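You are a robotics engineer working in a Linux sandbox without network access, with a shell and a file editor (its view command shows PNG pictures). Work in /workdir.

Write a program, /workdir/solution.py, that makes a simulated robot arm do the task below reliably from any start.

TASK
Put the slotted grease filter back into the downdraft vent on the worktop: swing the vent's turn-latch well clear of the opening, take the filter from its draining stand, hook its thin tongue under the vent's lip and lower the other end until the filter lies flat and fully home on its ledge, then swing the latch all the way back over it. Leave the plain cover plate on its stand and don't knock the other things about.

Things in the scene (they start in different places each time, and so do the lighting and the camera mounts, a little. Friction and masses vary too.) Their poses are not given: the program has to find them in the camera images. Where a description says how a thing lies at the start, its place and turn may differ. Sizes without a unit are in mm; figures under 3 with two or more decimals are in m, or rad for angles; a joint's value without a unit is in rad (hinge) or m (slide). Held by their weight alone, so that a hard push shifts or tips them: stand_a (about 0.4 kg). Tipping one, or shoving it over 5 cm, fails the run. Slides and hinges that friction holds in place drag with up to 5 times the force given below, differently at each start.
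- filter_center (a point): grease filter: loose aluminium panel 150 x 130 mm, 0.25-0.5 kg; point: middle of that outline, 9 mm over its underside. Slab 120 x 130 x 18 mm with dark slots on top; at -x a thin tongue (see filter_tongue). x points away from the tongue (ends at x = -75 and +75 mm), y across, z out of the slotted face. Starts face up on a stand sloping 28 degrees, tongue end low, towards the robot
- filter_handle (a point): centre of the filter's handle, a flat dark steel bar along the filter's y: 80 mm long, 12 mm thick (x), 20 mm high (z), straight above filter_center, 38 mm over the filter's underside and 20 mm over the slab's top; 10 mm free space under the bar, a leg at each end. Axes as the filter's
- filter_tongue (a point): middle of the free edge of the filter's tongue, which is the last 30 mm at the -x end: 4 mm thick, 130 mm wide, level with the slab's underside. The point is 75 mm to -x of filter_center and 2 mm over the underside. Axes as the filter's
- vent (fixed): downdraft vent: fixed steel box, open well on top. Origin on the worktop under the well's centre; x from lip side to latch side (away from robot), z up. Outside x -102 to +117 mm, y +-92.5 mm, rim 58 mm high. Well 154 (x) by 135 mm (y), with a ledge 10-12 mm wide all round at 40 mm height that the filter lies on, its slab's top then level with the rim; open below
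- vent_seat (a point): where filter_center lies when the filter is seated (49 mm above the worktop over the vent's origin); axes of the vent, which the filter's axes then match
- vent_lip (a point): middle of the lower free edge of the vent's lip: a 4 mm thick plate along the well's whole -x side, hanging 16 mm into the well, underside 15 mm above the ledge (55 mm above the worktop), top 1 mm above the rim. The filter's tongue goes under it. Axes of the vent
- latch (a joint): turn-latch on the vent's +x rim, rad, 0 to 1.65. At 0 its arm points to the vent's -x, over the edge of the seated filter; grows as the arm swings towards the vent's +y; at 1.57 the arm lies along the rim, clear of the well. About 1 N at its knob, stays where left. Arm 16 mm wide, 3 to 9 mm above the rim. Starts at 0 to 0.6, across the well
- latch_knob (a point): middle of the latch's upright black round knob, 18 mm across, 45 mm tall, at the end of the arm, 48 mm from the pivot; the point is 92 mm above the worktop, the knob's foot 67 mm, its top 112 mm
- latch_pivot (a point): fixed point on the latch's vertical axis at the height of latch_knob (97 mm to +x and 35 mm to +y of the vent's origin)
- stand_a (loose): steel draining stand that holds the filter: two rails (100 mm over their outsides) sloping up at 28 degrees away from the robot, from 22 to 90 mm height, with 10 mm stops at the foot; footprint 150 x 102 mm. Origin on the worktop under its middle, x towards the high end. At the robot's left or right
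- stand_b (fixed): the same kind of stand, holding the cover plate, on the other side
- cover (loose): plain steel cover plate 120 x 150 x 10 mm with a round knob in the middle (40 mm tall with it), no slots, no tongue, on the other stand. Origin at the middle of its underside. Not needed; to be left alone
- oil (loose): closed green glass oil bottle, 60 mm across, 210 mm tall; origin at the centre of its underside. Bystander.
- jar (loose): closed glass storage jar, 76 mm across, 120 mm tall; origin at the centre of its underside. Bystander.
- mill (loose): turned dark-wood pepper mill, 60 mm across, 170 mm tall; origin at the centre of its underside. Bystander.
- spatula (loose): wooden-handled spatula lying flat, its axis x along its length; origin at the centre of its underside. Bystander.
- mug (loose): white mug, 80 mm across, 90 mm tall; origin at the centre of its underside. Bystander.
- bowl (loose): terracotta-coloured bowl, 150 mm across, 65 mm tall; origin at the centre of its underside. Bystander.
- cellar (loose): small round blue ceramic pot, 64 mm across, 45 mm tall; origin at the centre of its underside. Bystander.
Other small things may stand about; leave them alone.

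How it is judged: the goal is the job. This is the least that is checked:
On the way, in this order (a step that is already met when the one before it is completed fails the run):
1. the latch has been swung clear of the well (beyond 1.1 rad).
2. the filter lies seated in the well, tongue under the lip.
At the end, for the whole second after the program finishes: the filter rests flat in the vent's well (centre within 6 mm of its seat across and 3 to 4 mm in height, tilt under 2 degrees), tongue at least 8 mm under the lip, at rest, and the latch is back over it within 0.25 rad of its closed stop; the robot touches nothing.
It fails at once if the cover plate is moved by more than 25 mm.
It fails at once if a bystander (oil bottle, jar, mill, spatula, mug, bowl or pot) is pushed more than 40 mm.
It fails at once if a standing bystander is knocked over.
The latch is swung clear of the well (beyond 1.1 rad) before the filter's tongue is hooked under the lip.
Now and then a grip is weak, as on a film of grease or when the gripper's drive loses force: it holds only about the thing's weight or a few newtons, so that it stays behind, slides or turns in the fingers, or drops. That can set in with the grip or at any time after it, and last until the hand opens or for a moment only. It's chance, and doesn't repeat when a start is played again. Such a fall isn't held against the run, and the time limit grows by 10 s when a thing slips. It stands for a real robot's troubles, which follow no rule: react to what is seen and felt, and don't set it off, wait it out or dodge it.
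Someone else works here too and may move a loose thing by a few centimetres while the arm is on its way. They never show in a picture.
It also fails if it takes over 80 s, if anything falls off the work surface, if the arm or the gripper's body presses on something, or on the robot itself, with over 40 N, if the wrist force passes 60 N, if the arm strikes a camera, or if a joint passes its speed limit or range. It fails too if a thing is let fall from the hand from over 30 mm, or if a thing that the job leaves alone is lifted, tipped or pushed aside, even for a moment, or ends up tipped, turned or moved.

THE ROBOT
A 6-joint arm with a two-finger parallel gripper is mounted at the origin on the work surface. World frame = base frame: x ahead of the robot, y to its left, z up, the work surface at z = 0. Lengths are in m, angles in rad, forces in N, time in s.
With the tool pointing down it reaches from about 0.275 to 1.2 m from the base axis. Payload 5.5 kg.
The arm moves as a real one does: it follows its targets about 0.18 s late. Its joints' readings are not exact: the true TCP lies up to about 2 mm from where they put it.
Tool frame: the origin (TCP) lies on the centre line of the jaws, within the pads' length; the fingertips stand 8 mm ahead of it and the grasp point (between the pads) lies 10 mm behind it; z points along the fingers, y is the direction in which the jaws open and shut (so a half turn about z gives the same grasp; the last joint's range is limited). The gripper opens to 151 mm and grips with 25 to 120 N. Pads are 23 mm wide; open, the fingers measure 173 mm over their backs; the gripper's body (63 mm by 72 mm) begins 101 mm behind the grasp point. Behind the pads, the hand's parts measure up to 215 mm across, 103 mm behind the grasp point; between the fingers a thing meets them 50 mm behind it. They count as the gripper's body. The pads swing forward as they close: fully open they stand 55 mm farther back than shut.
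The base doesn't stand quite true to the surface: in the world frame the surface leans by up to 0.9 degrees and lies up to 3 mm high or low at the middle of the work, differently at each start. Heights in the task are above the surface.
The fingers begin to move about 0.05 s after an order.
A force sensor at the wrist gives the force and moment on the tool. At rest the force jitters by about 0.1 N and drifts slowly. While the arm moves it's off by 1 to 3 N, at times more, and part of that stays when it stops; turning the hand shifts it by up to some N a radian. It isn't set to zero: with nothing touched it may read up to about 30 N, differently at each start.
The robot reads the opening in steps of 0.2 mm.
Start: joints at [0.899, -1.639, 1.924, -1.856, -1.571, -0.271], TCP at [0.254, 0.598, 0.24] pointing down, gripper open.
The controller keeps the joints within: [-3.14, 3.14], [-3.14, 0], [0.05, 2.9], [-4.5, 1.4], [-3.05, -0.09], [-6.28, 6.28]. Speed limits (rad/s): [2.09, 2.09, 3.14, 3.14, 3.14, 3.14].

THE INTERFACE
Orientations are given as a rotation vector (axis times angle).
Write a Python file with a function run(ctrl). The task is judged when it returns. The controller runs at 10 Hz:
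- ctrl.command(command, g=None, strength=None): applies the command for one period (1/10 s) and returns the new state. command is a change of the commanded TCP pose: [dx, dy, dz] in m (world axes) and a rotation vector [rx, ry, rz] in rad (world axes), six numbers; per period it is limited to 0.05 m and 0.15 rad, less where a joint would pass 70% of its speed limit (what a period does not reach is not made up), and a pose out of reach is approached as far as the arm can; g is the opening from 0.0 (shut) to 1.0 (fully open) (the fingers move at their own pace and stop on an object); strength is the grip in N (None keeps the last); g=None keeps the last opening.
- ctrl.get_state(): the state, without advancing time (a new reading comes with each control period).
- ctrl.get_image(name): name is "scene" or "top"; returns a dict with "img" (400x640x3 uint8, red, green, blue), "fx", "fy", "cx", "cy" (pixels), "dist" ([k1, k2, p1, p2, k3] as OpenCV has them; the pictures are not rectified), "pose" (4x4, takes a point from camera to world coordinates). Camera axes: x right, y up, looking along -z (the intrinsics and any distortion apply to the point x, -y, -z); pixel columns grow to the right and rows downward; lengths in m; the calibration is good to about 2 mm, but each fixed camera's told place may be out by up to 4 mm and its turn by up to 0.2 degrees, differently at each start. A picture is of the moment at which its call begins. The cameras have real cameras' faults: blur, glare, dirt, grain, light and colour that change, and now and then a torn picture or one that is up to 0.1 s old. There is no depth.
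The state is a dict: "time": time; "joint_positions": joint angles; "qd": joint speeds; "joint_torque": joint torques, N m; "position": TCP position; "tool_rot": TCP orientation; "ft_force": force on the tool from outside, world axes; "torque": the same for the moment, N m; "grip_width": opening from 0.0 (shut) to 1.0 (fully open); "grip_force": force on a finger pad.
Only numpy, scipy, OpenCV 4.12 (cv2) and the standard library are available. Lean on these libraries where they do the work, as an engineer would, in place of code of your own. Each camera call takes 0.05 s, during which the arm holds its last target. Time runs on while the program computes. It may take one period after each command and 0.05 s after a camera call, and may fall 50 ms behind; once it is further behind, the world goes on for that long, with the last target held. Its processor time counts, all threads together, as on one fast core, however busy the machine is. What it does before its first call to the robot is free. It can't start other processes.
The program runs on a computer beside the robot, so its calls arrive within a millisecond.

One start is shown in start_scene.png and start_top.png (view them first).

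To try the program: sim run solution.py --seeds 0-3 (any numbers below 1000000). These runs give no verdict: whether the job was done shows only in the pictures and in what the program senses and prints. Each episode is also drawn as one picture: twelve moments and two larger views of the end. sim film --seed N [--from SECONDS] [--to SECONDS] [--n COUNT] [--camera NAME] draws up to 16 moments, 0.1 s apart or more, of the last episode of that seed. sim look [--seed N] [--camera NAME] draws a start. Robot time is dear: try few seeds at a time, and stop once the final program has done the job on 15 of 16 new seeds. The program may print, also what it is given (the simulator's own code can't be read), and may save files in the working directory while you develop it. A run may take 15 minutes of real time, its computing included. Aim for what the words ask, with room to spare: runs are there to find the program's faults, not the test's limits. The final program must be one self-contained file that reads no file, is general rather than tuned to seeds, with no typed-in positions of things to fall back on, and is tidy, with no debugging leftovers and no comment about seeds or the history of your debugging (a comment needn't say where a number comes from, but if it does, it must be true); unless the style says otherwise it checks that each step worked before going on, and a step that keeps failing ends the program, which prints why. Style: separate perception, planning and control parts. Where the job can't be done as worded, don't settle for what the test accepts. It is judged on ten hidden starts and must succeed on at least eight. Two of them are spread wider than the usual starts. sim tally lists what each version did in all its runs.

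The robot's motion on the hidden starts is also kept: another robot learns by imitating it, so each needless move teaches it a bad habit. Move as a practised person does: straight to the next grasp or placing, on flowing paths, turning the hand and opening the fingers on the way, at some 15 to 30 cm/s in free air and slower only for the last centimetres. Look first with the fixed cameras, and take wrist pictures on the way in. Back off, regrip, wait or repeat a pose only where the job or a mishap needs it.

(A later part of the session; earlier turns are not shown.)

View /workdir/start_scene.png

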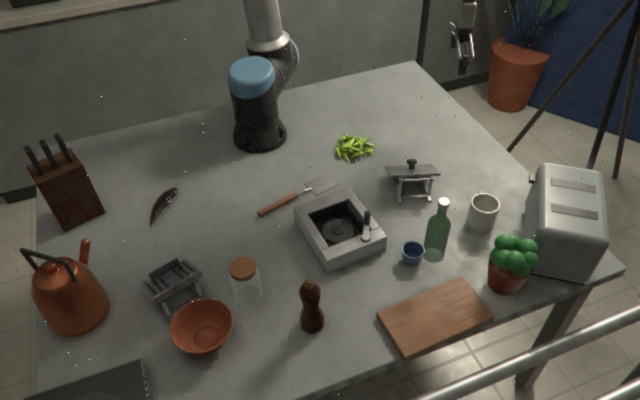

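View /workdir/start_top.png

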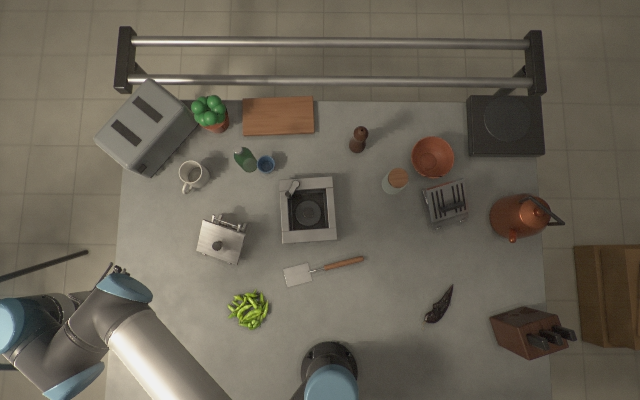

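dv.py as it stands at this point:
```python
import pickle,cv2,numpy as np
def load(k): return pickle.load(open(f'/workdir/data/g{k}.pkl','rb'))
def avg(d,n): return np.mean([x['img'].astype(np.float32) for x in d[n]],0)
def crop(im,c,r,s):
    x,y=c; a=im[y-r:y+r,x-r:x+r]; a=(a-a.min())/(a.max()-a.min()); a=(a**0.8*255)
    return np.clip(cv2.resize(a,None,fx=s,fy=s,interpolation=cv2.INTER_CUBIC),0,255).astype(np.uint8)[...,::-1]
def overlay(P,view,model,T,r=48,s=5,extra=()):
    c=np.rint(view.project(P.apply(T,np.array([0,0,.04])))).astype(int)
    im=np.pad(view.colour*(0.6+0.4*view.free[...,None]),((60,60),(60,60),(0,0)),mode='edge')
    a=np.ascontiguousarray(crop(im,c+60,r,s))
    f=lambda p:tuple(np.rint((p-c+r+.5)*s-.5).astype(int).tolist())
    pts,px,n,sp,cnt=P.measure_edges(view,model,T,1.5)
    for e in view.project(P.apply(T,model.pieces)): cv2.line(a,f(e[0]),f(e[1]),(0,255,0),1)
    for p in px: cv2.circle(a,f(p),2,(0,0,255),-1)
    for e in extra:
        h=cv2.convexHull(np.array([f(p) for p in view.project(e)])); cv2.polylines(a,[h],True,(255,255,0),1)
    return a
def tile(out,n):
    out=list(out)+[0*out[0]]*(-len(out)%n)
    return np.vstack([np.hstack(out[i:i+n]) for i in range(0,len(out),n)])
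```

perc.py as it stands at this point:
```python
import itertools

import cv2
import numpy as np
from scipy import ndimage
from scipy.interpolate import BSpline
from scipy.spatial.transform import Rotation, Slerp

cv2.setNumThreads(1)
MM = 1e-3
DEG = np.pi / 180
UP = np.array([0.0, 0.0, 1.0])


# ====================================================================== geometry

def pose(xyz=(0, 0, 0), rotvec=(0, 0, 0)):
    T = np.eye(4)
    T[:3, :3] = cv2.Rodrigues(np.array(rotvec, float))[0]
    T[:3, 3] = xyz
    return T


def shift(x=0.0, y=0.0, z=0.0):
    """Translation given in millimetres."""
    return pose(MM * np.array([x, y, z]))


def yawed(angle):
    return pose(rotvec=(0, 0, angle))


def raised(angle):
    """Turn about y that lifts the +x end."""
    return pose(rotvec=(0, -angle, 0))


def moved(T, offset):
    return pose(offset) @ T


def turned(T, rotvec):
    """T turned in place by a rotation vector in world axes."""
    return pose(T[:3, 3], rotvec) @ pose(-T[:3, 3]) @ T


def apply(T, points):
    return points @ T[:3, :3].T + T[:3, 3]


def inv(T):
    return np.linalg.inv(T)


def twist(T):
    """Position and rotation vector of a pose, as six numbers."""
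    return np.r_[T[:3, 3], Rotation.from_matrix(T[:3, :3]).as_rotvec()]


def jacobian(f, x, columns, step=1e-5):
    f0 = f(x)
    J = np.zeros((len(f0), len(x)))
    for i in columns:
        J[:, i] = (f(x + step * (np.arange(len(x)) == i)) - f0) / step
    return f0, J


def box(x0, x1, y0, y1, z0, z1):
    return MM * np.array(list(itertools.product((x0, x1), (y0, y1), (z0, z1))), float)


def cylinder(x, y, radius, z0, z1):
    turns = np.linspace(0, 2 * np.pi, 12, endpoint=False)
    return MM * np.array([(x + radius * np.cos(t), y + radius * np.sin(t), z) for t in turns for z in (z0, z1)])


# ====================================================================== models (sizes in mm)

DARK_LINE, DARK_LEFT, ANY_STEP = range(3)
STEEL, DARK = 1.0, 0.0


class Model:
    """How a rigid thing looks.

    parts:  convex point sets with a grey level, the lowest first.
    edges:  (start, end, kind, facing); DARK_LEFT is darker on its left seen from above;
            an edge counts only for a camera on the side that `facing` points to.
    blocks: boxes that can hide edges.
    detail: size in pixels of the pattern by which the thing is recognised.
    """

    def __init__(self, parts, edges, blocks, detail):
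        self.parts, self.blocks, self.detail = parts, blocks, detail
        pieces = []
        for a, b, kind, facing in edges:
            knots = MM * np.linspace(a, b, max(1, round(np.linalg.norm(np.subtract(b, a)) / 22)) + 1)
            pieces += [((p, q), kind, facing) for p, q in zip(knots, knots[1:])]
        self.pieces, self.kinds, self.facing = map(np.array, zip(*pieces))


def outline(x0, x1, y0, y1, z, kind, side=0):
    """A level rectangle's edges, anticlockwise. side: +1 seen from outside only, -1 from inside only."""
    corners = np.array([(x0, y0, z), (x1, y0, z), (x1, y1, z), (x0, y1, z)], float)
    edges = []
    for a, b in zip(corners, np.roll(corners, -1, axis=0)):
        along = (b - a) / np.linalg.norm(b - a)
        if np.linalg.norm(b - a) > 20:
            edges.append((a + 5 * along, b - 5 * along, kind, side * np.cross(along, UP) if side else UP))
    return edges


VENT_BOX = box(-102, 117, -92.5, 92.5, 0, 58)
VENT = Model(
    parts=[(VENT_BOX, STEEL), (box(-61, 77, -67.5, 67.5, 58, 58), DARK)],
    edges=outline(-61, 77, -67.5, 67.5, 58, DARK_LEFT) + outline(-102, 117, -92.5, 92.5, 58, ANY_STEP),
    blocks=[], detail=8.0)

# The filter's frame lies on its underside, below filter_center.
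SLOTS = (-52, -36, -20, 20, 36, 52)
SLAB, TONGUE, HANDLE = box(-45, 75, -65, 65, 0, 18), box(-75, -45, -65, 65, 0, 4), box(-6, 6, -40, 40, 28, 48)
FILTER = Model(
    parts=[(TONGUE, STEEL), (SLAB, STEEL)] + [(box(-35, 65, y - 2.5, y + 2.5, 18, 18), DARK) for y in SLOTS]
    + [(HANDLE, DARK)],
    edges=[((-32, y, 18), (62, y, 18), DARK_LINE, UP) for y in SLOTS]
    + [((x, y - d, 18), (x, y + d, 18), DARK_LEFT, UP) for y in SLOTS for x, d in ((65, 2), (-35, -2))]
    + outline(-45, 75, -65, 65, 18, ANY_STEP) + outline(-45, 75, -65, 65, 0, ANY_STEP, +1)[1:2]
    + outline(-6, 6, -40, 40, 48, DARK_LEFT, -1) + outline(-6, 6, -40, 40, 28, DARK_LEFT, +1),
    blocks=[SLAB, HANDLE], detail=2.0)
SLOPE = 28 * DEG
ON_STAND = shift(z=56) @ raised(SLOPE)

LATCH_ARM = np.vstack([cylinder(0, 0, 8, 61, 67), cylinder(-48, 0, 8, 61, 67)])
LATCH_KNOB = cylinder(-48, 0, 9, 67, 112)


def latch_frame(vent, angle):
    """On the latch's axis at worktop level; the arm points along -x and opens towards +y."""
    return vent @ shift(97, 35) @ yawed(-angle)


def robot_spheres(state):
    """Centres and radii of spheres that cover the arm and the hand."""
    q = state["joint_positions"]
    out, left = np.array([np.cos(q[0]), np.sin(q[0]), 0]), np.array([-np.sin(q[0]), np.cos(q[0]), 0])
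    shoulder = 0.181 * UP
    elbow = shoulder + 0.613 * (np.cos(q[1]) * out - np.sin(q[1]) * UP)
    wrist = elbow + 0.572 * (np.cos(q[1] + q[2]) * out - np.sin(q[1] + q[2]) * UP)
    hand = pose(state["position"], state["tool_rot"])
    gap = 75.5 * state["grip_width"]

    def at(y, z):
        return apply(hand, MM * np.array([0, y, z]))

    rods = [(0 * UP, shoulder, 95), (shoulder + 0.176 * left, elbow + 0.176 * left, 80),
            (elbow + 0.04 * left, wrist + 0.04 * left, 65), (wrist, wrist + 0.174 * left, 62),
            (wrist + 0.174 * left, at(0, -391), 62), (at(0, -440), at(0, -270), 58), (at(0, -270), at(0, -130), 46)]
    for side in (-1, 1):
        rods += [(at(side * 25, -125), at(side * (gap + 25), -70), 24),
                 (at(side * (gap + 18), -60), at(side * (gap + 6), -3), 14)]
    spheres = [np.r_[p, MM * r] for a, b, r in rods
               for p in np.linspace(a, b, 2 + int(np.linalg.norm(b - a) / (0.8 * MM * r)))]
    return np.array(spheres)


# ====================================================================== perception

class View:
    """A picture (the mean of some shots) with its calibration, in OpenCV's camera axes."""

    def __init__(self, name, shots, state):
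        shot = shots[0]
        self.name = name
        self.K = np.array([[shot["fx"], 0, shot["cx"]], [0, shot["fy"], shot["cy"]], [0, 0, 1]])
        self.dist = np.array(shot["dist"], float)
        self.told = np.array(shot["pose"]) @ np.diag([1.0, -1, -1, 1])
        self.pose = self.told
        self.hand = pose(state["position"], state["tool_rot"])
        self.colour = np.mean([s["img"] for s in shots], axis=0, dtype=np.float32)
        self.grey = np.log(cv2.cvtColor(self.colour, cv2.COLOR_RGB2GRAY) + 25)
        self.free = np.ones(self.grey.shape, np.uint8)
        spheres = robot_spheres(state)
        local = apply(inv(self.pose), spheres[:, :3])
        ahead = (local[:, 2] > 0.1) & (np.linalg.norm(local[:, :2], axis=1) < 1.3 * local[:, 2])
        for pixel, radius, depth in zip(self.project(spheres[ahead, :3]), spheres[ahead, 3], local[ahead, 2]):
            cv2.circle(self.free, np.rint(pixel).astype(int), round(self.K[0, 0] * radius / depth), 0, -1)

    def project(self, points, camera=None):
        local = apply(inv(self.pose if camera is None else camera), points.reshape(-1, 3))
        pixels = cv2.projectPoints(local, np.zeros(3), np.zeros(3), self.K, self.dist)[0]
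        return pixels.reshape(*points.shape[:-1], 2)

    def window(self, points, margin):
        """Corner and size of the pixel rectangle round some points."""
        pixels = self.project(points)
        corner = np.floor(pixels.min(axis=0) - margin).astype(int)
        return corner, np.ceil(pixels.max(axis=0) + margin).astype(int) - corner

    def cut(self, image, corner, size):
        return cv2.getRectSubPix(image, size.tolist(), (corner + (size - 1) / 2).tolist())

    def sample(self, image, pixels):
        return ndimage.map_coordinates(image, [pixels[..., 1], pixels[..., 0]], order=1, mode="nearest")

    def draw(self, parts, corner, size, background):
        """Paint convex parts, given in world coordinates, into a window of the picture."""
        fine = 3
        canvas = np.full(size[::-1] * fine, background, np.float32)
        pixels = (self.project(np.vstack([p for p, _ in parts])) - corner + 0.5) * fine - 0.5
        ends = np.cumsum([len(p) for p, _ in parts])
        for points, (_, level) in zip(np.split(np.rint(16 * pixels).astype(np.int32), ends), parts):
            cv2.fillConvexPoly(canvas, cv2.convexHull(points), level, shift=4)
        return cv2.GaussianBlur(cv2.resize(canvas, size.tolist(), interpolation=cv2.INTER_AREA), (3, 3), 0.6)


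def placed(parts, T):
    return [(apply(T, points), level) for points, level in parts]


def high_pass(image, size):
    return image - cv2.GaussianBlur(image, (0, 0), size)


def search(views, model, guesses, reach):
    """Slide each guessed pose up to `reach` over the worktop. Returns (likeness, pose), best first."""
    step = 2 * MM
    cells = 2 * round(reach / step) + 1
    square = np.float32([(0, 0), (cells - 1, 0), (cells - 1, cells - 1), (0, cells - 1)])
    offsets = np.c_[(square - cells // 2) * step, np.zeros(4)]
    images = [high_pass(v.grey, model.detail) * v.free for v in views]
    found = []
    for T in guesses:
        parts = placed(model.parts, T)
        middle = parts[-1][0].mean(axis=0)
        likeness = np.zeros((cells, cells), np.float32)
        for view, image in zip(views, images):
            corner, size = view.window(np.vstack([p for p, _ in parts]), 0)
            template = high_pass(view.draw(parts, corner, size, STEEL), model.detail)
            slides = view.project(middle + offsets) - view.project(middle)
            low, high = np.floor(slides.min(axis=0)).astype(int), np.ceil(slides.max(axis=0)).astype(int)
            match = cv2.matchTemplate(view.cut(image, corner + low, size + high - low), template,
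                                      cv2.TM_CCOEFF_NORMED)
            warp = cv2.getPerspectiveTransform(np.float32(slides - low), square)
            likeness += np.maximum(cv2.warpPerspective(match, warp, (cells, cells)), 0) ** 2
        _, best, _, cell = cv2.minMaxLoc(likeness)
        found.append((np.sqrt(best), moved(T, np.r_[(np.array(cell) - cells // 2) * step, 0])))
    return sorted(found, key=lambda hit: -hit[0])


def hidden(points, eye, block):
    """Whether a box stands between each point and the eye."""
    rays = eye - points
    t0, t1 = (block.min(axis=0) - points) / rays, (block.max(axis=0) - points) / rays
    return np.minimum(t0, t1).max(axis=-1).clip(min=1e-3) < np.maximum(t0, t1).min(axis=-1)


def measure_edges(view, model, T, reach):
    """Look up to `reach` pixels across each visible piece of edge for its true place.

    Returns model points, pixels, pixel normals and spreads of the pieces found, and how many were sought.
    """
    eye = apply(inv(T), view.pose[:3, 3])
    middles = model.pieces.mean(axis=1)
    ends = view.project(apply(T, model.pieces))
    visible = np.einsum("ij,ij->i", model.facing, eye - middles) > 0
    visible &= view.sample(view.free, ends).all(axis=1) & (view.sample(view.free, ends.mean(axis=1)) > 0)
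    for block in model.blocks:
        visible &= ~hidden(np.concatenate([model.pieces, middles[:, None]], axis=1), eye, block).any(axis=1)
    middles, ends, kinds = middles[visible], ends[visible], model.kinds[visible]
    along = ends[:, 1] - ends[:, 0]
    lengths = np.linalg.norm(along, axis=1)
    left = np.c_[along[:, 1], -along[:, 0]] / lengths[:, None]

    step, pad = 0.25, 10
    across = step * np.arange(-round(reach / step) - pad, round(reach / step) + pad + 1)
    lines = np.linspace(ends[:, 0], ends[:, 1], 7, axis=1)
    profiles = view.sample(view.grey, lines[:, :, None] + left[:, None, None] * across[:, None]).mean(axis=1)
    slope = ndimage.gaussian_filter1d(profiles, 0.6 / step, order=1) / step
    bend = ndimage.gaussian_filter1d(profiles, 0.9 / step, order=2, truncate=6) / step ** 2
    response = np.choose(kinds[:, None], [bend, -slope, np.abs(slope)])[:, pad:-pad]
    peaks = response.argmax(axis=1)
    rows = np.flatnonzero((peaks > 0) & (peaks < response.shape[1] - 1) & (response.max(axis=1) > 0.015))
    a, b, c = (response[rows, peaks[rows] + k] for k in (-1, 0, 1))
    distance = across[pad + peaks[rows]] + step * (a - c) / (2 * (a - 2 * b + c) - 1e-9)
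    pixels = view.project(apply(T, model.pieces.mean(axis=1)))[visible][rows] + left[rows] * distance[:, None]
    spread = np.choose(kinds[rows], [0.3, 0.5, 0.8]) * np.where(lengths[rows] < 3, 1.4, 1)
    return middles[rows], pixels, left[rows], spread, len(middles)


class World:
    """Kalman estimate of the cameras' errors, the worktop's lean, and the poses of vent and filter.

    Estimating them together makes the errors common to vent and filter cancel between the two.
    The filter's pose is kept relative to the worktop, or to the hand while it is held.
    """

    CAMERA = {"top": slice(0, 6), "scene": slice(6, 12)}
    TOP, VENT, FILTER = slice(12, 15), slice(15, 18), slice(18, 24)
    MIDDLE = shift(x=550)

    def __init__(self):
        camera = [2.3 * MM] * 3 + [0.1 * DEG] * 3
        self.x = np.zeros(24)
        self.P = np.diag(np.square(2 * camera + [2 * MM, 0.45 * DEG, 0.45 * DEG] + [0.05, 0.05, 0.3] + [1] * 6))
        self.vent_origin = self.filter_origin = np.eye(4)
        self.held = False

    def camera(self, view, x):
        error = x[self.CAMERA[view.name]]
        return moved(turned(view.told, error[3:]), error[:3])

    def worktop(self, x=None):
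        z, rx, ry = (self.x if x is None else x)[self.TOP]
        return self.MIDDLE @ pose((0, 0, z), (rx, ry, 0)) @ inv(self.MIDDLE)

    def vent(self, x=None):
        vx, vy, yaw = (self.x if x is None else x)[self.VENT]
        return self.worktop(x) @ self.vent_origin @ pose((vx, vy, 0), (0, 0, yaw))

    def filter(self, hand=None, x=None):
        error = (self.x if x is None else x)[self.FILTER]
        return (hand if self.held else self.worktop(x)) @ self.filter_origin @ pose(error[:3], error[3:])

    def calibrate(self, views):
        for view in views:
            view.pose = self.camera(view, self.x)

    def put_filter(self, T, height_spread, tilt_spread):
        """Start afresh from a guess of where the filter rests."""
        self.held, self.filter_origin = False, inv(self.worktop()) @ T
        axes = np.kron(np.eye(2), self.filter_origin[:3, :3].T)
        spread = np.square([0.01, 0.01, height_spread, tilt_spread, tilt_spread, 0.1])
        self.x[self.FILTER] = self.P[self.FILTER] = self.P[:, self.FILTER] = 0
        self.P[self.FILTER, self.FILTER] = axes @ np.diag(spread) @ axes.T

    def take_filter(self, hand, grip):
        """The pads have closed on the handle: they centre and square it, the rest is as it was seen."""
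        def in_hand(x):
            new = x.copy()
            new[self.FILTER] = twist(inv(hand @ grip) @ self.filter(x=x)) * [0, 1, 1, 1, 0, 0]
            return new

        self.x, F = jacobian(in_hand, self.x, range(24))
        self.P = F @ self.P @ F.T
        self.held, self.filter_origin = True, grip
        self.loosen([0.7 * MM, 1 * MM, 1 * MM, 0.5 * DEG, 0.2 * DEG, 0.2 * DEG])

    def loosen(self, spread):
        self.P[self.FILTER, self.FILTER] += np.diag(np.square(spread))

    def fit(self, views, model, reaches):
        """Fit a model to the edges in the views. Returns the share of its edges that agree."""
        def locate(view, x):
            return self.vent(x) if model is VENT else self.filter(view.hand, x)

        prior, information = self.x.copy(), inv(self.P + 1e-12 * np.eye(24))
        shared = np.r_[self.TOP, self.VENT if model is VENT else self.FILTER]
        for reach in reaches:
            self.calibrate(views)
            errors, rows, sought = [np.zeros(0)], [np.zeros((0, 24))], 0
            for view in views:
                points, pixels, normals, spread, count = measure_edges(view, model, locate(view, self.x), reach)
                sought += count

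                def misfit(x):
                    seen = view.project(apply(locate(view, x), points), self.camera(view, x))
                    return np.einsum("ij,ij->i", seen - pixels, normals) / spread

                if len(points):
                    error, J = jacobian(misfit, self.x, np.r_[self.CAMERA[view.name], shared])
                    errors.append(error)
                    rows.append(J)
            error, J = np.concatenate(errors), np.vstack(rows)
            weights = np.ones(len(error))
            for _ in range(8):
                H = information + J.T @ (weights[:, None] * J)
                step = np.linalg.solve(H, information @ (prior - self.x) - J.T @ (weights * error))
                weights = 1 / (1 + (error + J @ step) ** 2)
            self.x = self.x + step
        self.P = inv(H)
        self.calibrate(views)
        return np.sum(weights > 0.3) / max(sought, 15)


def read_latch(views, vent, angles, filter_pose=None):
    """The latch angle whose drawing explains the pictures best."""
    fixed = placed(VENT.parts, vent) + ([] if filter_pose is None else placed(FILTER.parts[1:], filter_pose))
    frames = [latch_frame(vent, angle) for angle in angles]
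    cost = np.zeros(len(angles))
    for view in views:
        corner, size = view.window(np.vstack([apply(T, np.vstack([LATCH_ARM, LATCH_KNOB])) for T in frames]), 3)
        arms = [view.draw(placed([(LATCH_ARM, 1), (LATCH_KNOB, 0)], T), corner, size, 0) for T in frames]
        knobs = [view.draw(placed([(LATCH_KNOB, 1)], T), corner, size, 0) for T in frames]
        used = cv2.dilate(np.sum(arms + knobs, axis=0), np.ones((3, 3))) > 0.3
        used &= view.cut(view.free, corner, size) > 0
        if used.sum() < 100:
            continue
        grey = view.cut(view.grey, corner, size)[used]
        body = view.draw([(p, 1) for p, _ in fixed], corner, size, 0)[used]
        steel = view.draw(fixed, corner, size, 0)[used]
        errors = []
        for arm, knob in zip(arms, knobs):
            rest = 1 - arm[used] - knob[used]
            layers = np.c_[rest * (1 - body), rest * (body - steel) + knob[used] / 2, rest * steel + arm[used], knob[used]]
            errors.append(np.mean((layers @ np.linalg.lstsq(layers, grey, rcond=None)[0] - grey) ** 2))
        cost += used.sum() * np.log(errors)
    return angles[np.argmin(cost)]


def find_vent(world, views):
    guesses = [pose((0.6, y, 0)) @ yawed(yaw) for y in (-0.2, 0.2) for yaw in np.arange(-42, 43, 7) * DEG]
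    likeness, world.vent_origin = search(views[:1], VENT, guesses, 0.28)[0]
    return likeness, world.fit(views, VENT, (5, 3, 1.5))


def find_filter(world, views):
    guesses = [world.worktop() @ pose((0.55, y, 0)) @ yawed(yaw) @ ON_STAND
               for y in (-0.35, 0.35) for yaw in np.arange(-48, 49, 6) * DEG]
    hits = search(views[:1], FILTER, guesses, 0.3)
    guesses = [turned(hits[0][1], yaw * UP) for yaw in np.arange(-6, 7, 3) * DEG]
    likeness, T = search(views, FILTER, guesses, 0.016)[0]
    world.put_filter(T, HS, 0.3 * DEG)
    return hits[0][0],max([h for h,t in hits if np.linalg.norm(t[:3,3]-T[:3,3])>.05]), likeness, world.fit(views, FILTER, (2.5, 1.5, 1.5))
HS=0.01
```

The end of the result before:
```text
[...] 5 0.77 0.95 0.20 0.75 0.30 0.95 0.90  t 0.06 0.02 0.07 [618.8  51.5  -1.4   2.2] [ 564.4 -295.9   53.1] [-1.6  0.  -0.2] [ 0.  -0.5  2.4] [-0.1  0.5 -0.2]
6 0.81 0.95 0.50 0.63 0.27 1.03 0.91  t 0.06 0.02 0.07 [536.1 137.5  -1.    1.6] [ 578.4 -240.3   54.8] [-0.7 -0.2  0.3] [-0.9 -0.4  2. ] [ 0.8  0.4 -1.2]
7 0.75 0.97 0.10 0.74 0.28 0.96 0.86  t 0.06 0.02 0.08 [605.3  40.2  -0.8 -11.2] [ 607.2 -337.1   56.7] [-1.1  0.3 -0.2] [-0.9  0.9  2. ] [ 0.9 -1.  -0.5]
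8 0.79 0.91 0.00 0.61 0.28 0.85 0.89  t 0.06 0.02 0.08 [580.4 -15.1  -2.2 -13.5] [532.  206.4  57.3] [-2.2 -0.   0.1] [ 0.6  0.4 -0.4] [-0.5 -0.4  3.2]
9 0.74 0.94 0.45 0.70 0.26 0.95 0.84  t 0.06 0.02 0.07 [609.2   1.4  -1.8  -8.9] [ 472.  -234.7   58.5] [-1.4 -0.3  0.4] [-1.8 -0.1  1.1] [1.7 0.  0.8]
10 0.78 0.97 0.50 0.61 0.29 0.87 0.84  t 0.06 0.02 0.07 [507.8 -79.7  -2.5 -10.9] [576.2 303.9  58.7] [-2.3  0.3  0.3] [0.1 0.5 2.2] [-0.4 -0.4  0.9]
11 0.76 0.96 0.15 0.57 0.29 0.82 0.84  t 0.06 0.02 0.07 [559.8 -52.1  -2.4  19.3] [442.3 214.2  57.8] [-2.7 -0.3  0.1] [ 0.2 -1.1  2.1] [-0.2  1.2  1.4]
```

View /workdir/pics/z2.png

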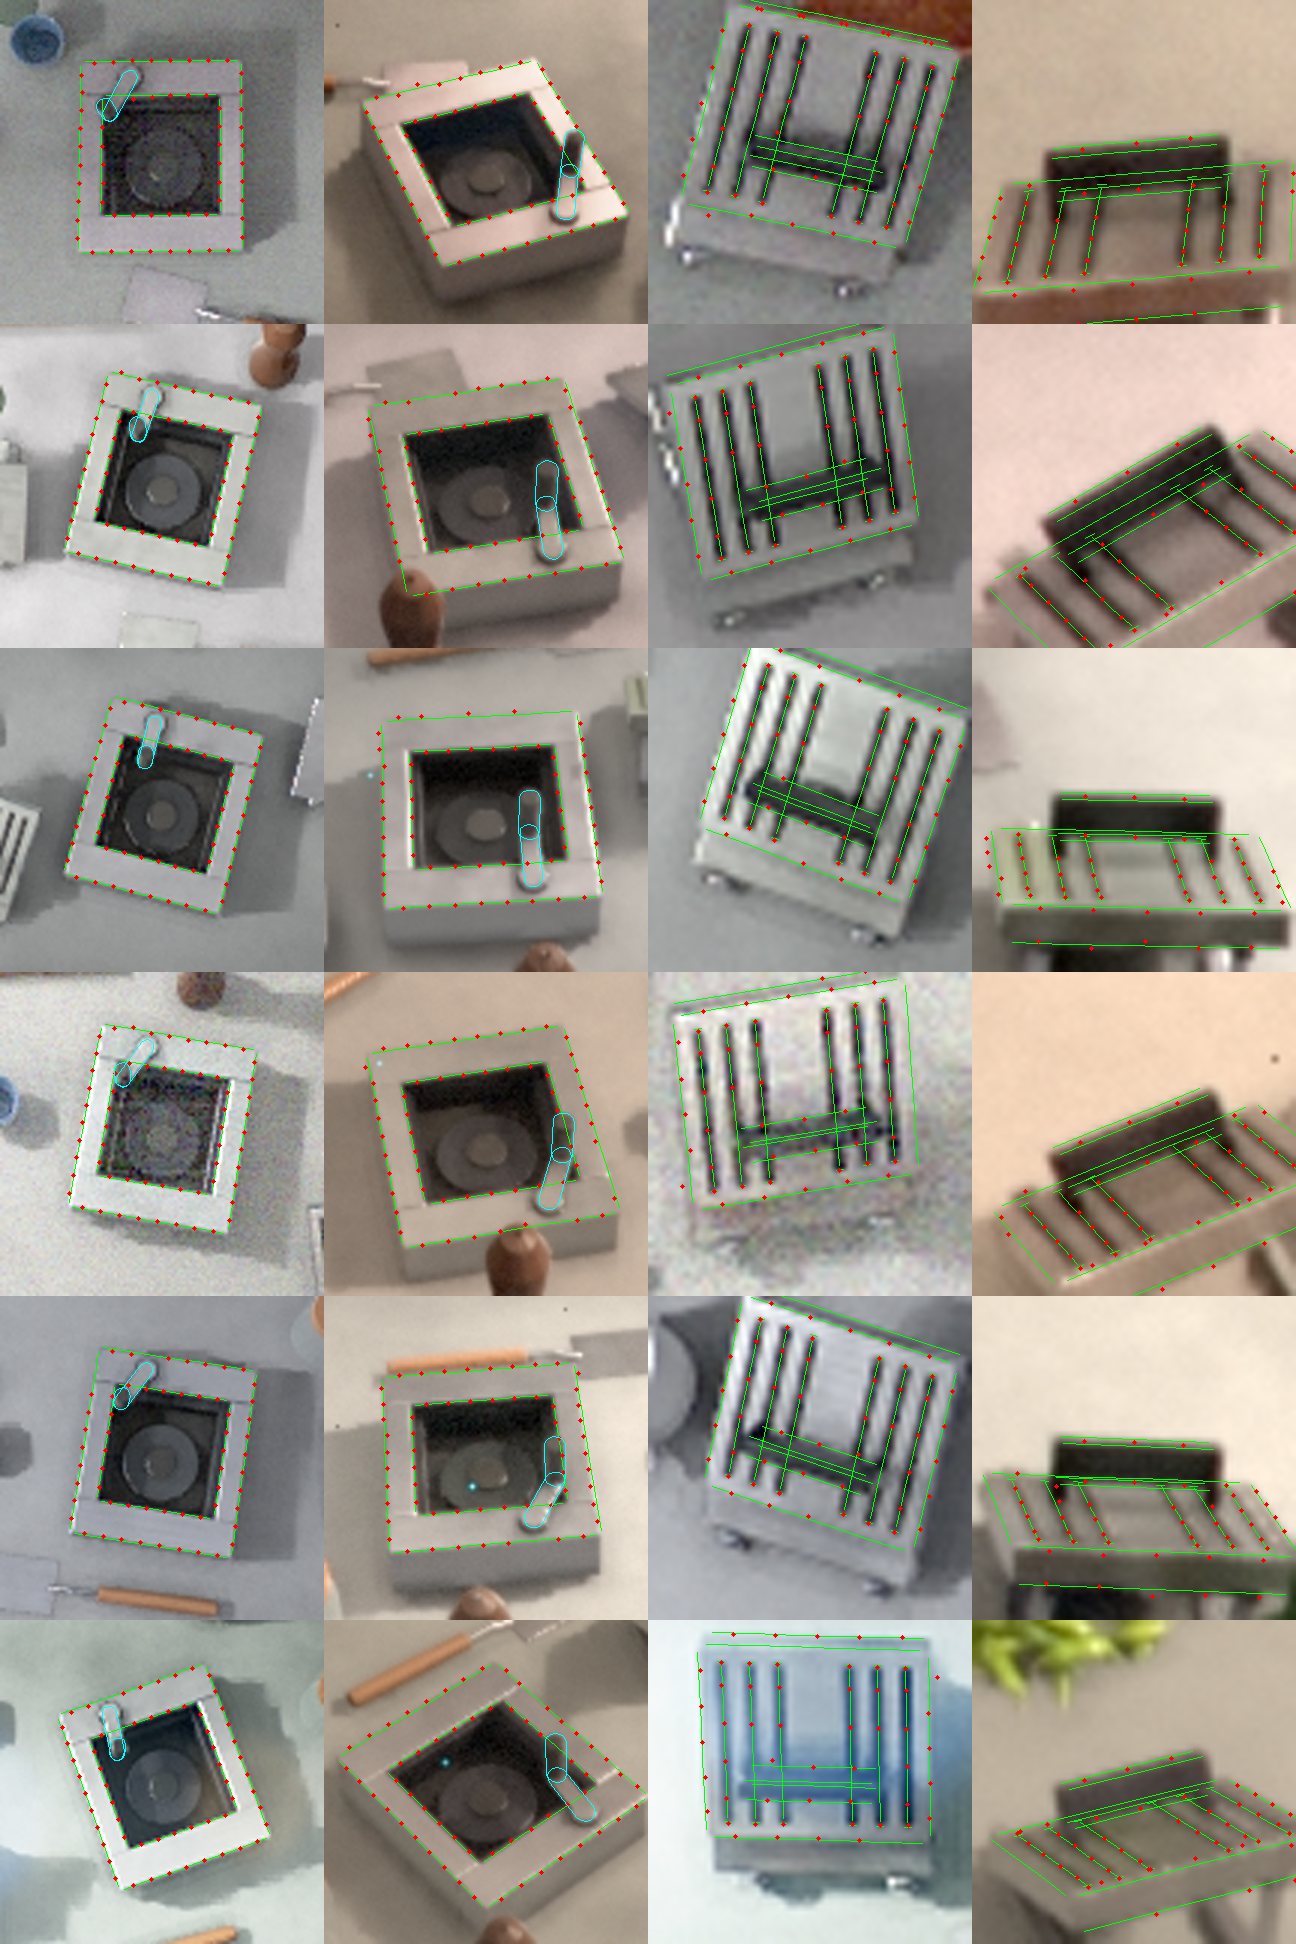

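```bash
cd /workdir; python3 - <<'E'
s=open('perc.py').read()
s=s.replace('''        self.grey = np.log(cv2.cvtColor(self.colour, cv2.COLOR_RGB2GRAY) + 25)
''','''        self.light = cv2.cvtColor(self.colour, cv2.COLOR_RGB2GRAY) + 25
        self.grey = np.log(self.light)
''')
s=s.replace('''view.sample(view.grey, lines[:, :, None] + left[:, None, None] * across[:, None]).mean(axis=1)
''','''view.sample(view.light, lines[:, :, None] + left[:, None, None] * across[:, None]).mean(axis=1)
    profiles /= profiles.mean(axis=1, keepdims=True)
''')
open('perc.py','w').write(s)
E
cat > t3.py <<'E'
from dv import *; import perc as P; from perc import *
np.set_printoptions(precision=2,suppress=True,linewidth=200)
acc={};X=[]
for k in range(12):
    d=load(k); views=[View(n,d[n][:2],d['state']) for n in ('top','scene')]
    w=World(); find_vent(w,views); find_filter(w,views); X.append(np.r_[w.x[:15]*1e3,(inv(w.worktop())@w.filter())[2,3]*1e3])
    for v in views:
      for m,T,nm in ((VENT,w.vent(),'V'),(FILTER,w.filter(),'F')):
        pts,px,n,sp,c=measure_edges(v,m,T,1.5)
        e=np.einsum('ij,ij->i',px-v.project(apply(T,pts)),n)
        for p,ee,s in zip(pts*1e3,e,sp):
            x,y,z=np.round(p,1)
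            key=(v.name,nm,z,'x%g'%x if x in(-61,77,-102,117,65,-35,-45,75,6,-6) else 'y%g'%y)
            acc.setdefault(key,[]).append(ee)
for k in sorted(acc): print(*k,len(acc[k]),'%.2f %.2f'%(np.median(acc[k]),np.std(acc[k])))
print(np.mean(X,0));print(np.std(X,0))
E
python3 t3.py
```

```text
scene F 0.0 x75 53 -0.02 0.46
scene F 18.0 x-35 20 -0.63 0.38
scene F 18.0 x-45 6 -0.07 0.46
scene F 18.0 x65 71 0.08 0.35
scene F 18.0 x75 55 -0.55 0.78
scene F 18.0 y-20 36 -0.01 0.09
scene F 18.0 y-36 39 -0.01 0.28
scene F 18.0 y-52 48 -0.03 0.10
scene F 18.0 y-65 31 0.19 0.64
scene F 18.0 y20 36 -0.03 0.13
scene F 18.0 y36 36 -0.00 0.26
scene F 18.0 y52 46 0.03 0.13
scene F 18.0 y65 46 -0.06 0.21
scene F 28.0 x6 34 0.59 0.16
scene F 48.0 x-6 36 0.38 0.16
scene V 58.0 x-102 88 -0.49 0.44
scene V 58.0 x-61 72 0.15 0.19
scene V 58.0 x117 93 -0.09 0.26
scene V 58.0 x77 72 0.09 0.21
scene V 58.0 y-67.5 72 0.14 0.21
scene V 58.0 y-92.5 117 0.15 0.32
scene V 58.0 y67.5 65 0.14 0.26
scene V 58.0 y92.5 106 0.18 0.55
top F 0.0 x75 28 0.12 0.44
top F 18.0 x-35 72 -0.08 0.14
top F 18.0 x-45 50 0.23 0.24
top F 18.0 x65 72 0.21 0.19
top F 18.0 x75 44 -0.01 0.22
top F 18.0 y-20 24 -0.01 0.04
top F 18.0 y-36 24 -0.01 0.04
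top F 18.0 y-52 47 -0.02 0.06
top F 18.0 y-65 49 0.07 0.35
top F 18.0 y20 24 -0.02 0.04
top F 18.0 y36 24 0.02 0.04
top F 18.0 y52 48 0.03 0.05
top F 18.0 y65 52 -0.03 0.38
top F 28.0 x6 28 0.01 0.31
top F 48.0 x-6 36 0.21 0.09
top V 58.0 x-102 96 0.12 0.25
top V 58.0 x-61 72 0.04 0.11
top V 58.0 x117 89 0.24 0.42
top V 58.0 x77 66 0.00 0.22
top V 58.0 y-67.5 72 0.06 0.14
top V 58.0 y-92.5 120 0.05 0.16
top V 58.0 y67.5 70 0.19 0.20
top V 58.0 y92.5 110 -0.03 0.37
[-0.34 -0.02  1.15 -0.04  0.07  0.1   0.29  0.06  0.52  0.1  -0.06 -0.18 -1.27  0.76  4.22 57.18]
[0.88 0.65 0.68 0.52 0.69 0.32 0.85 0.65 1.24 0.57 1.03 0.32 0.76 4.3  4.93 2.41]
```

```bash
cd /workdir; python3 - <<'E'
s=open('perc.py').read()
s=s[:s.index('def find_vent')]
s=s.replace("[0.3, 0.5, 0.8]","[0.25, 0.6, 0.9]").replace("shift(z=56) @ raised(SLOPE)","shift(z=57) @ raised(SLOPE)").replace("from scipy.interpolate import BSpline\n","")
open('p1.py','w').write(s)
E
cat > p2.py <<'E'
class Failure(Exception):
    """The job cannot go on."""


class Mishap(Exception):
    """A step went wrong and can be tried again."""


def find_vent(world, views):
    guesses = [pose((0.6, y, 0)) @ yawed(yaw) for y in (-0.2, 0.2) for yaw in np.arange(-42, 43, 7) * DEG]
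    likeness, world.vent_origin = search(views[:1], VENT, guesses, 0.28)[0]
    return likeness > 0.45 and world.fit(views, VENT, (5, 3, 1.5)) > 0.5


def find_filter_on_stand(world, views):
    guesses = [world.worktop() @ pose((0.55, y, 0)) @ yawed(yaw) @ ON_STAND
               for y in (-0.35, 0.35) for yaw in np.arange(-48, 49, 6) * DEG]
    rough = search(views[:1], FILTER, guesses, 0.3)[0][1]
    likeness, T = search(views, FILTER, [turned(rough, yaw * DEG * UP) for yaw in (-4, 0, 4)], 0.016)[0]
    world.put_filter(T, 1.5 * MM, 0.3 * DEG)
    return likeness > 0.4 and world.fit(views, FILTER, (2.5, 1.5, 1.5)) > 0.5


# ====================================================================== control

class Arm:
    """Streams smoothed straight-line motion to the controller."""

    PERIOD = 0.1
    TURN_RATE = 1.2
    SMOOTHING = 4

    def __init__(self, ctrl):
        self.ctrl = ctrl
        self.state = ctrl.get_state()
        self.sent = self.hand
        self.trail = [self.sent] * self.SMOOTHING
        self.opening = self.strength = None

    @property
    def hand(self):
        return pose(self.state["position"], self.state["tool_rot"])

    @property
    def aim(self):
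        return self.trail[-1]

    @property
    def width(self):
        return self.state["grip_width"] * 151 * MM

    @property
    def wrench(self):
        return np.r_[self.state["ft_force"], self.state["torque"]]

    def fingers(self, width, strength=None):
        self.opening, self.strength = width / (151 * MM), strength

    def step(self, aim=None, direct=False):
        aim = self.aim if aim is None else aim
        self.trail = [aim] * self.SMOOTHING if direct else self.trail[1:] + [aim]
        trail = np.array(self.trail)
        move = trail[:, :3, 3].mean(axis=0) - self.sent[:3, 3]
        turn = Rotation.from_matrix(trail[:, :3, :3] @ self.sent[:3, :3].T).mean().as_rotvec()
        self.sent = moved(turned(self.sent, turn), move)
        self.state = self.ctrl.command(np.r_[move, turn], g=self.opening, strength=self.strength)

    def line(self, goal, speed):
        start = self.aim
        turn = Rotation.from_matrix(goal[:3, :3] @ start[:3, :3].T).as_rotvec()
        move = goal[:3, 3] - start[:3, 3]
        count = max(1, int(np.ceil(max(np.linalg.norm(move) / speed, np.linalg.norm(turn) / self.TURN_RATE) / self.PERIOD)))
        return [moved(turned(start, s * turn), s * move) for s in np.arange(1, count + 1) / count]

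    def go(self, goal, speed):
        for T in self.line(goal, speed):
            self.step(T)

    def wait(self, n):
        for _ in range(n):
            self.step()

    def look(self, names=("top", "scene"), shots=1):
        return [View(name, [self.ctrl.get_image(name) for _ in range(shots)], self.state) for name in names]


JAWS_X = pose(rotvec=np.pi * np.array([1, 1, 0]) / np.sqrt(2))
JAWS_Y = pose(rotvec=(np.pi, 0, 0))


def nearest(T, hand):
    return T if T[:3, 1] @ hand[:3, 1] > 0 else T @ yawed(np.pi)


def at_height(T, z):
    return moved(T, (z - T[2, 3]) * UP)


def run(ctrl):
    np.set_printoptions(precision=2, suppress=True, linewidth=200)
    arm, world = Arm(ctrl), World()
    views = arm.look(shots=2)
    print(find_vent(world, views), find_filter_on_stand(world, views))
    a0 = read_latch(views, world.vent(), np.arange(-.05, 1.7, .05))
    vent = world.vent()
    arm.fingers(0.04)
    knob = lambda a, lead: nearest(latch_frame(vent, a) @ shift(-48, lead, 100) @ JAWS_Y, arm.aim)
    arm.go(at_height(knob(a0, 0), 0.25), 0.28)
    arm.go(moved(knob(a0, 0), 0.03 * UP), 0.25)
    arm.go(knob(a0, 0), 0.1)
    arm.wait(2)
    ctrl.mark('latch')
    for a in np.arange(a0, 1.5, 0.1):
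        arm.step(knob(a, 11))
    arm.step(knob(1.5, 11))
    arm.wait(3)
    arm.go(at_height(arm.aim, 0.25), 0.25)
    G = nearest(world.filter() @ shift(z=32) @ JAWS_X, arm.aim)
    arm.go(at_height(G @ shift(z=-70), 0.25), 0.28)
    arm.look()
    arm.go(G @ shift(z=-70), 0.25)
    arm.wait(5)
    views = arm.look()
    world.calibrate(views)
    old = world.filter()
    l, T = search(views, FILTER, [turned(old, yaw * DEG * UP) for yaw in range(-20, 21, 4)], 0.06)[0]
    world.put_filter(T, 1.5 * MM, 0.3 * DEG)
    print(l, world.fit(views, FILTER, (2.5, 1.5, 1.5)), twist(inv(old) @ world.filter()) * 1e3)
    G = nearest(world.filter() @ shift(z=32) @ JAWS_X, arm.aim)
    arm.go(G @ shift(z=-40), 0.15)
    arm.go(G, 0.08)
    arm.wait(4)
    ctrl.mark('grip')
    arm.fingers(0, 90)
    arm.wait(12)
    grip = inv(inv(world.filter()) @ G)
    world.take_filter(arm.hand, grip)
    ctrl.mark('lift')
    arm.go(at_height(arm.aim, 0.31), 0.2)
    hand_for = lambda x, y, z, th: world.vent() @ shift(x, y, z) @ raised(th * DEG) @ shift(75) @ inv(world.filter(np.eye(4)))
    arm.go(at_height(hand_for(-48, 0, 75, 18), 0.31), 0.25)
    arm.go(hand_for(-48, 0, 75, 18), 0.2)
    arm.wait(7)
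    for i in range(2):
        views = arm.look()
        print(world.fit(views, FILTER, (2.5, 1.5, 1.5)), world.x[18:] * 1e3, (inv(arm.hand) @ hand_for(-48, 0, 75, 18))[:3, 3] * 1e3)
    arm.go(hand_for(-48, 0, 65, 18), 0.05)
    arm.wait(5)

    def probe(name, d, v, n, th=6):
        ctrl.mark(name)
        d = world.vent()[:3, :3] @ d
        f0 = arm.wrench[:3]
        for i in range(n):
            arm.step(moved(arm.aim, d * v * 0.1), True)
            if (f0 - arm.wrench[:3]) @ d > th:
                break
        arm.wait(4)
        print(name, (inv(world.vent()) @ world.filter(arm.hand) @ shift(-75))[:3, 3] * 1e3, arm.wrench[:3] - f0)
    probe('down', -UP, 0.008, 45)
    arm.go(moved(arm.aim, 0.005 * UP), 0.03); arm.wait(6)
    probe('left', np.array([0, 1, 0]), 0.005, 16, 4)
    arm.go(moved(arm.aim, -0.003 * vent[:3, 1]), 0.03); arm.wait(6)
    probe('right', np.array([0, -1, 0]), 0.005, 16, 4)
    arm.go(moved(arm.aim, 0.0035 * vent[:3, 1]), 0.03); arm.wait(6)
    probe('fwd', np.array([-1, 0, 0]), 0.008, 45)
    arm.go(moved(arm.aim, 0.003 * vent[:3, 0]), 0.03); arm.wait(6)
    ctrl.mark('lower')
    p = (inv(world.vent()) @ world.filter(arm.hand) @ shift(-75))[:3, 3] * 1e3
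    for th in np.linspace(18, 0, 19):
        arm.step(hand_for(*p, th))
    arm.wait(5)
    probe('seat', -UP, 0.008, 12)
    arm.fingers(0.04)
    arm.wait(6)
    arm.go(at_height(arm.aim, 0.135), 0.2)
    arm.go(moved(knob(1.5, 0), 0.035 * UP), 0.25)
    arm.look()
    arm.go(knob(1.5, 0), 0.1)
    arm.wait(2)
    ctrl.mark('close')
    for a in np.arange(1.5, 0.15, -0.1):
        arm.step(knob(a, -11))
    for a in np.arange(0.15, -0.06, -0.02):
        arm.step(knob(a, -11))
        if a < 0.1 and np.linalg.norm(arm.wrench[:2] - f0) > 8: break
        if a > 0.1: f0 = arm.wrench[:2]
    arm.wait(3)
    arm.go(at_height(arm.aim, 0.18), 0.2)
    arm.wait(5)
    arm.look()
E
cat > wrap.py <<'E'


_run = run
class _Rec:
    def __init__(s, c): s.c = c; s.log = []; s.imgs = []; s.marks = []
    def get_state(s): return s.c.get_state()
    def command(s, cmd, g=None, strength=None):
        st = s.c.command(cmd, g=g, strength=strength); s.log.append((np.array(cmd), g, st)); return st
    def get_image(s, n):
        im = s.c.get_image(n); s.imgs.append((n, len(s.log), im)); return im
    def mark(s, n): s.marks.append((n, len(s.log)))
def run(ctrl):
    import pickle, glob
    r = _Rec(ctrl); s0 = ctrl.get_state()
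    try: _run(r)
    finally:
        k = len(glob.glob('/workdir/data/r*.pkl'))
        pickle.dump(dict(log=r.log, imgs=r.imgs, marks=r.marks, s0=s0), open('/workdir/data/r%d.pkl' % k, 'wb')); print('saved r%d' % k)
E
cat p1.py p2.py wrap.py > dev.py; sim run dev.py --seeds 1
```

```text
seed 1: ran (41.83 s, 0.12 s of it while the program computed)
  peaks (forces smoothed over 0.04 s; joint_speed as a share of its limit): {'wrist_N': 20.91, 'joint_speed': 0.39}
  printed:
    True True
    0.9978908110728696 0.7904761904761904 [-0.22 -0.01 -0.    0.54  1.87 -0.61]
    0.8875 [-0.32 -1.   -2.05  2.06  0.03 -1.54] [ 2.07  1.89 -0.43]
    0.875 [-0.35 -1.06 -2.02  2.05  0.36 -2.27] [ 2.13  2.04 -0.33]
    down [-46.97  -0.08  37.14] [ 0.1   0.13 13.95]
    left [-48.21   2.76  41.09] [-0.54 -8.06  2.11]
    right [-48.43  -3.74  40.85] [-0.29  7.95  1.38]
    fwd [-78.78  -0.99  42.04] [11.33  1.17  0.86]
    seat [-76.04  -1.11  39.  ] [-4.47  0.18 23.97]
    saved r0
seed 1 drawn, picture: /workdir/pics/film_24_1.png
1 run
```

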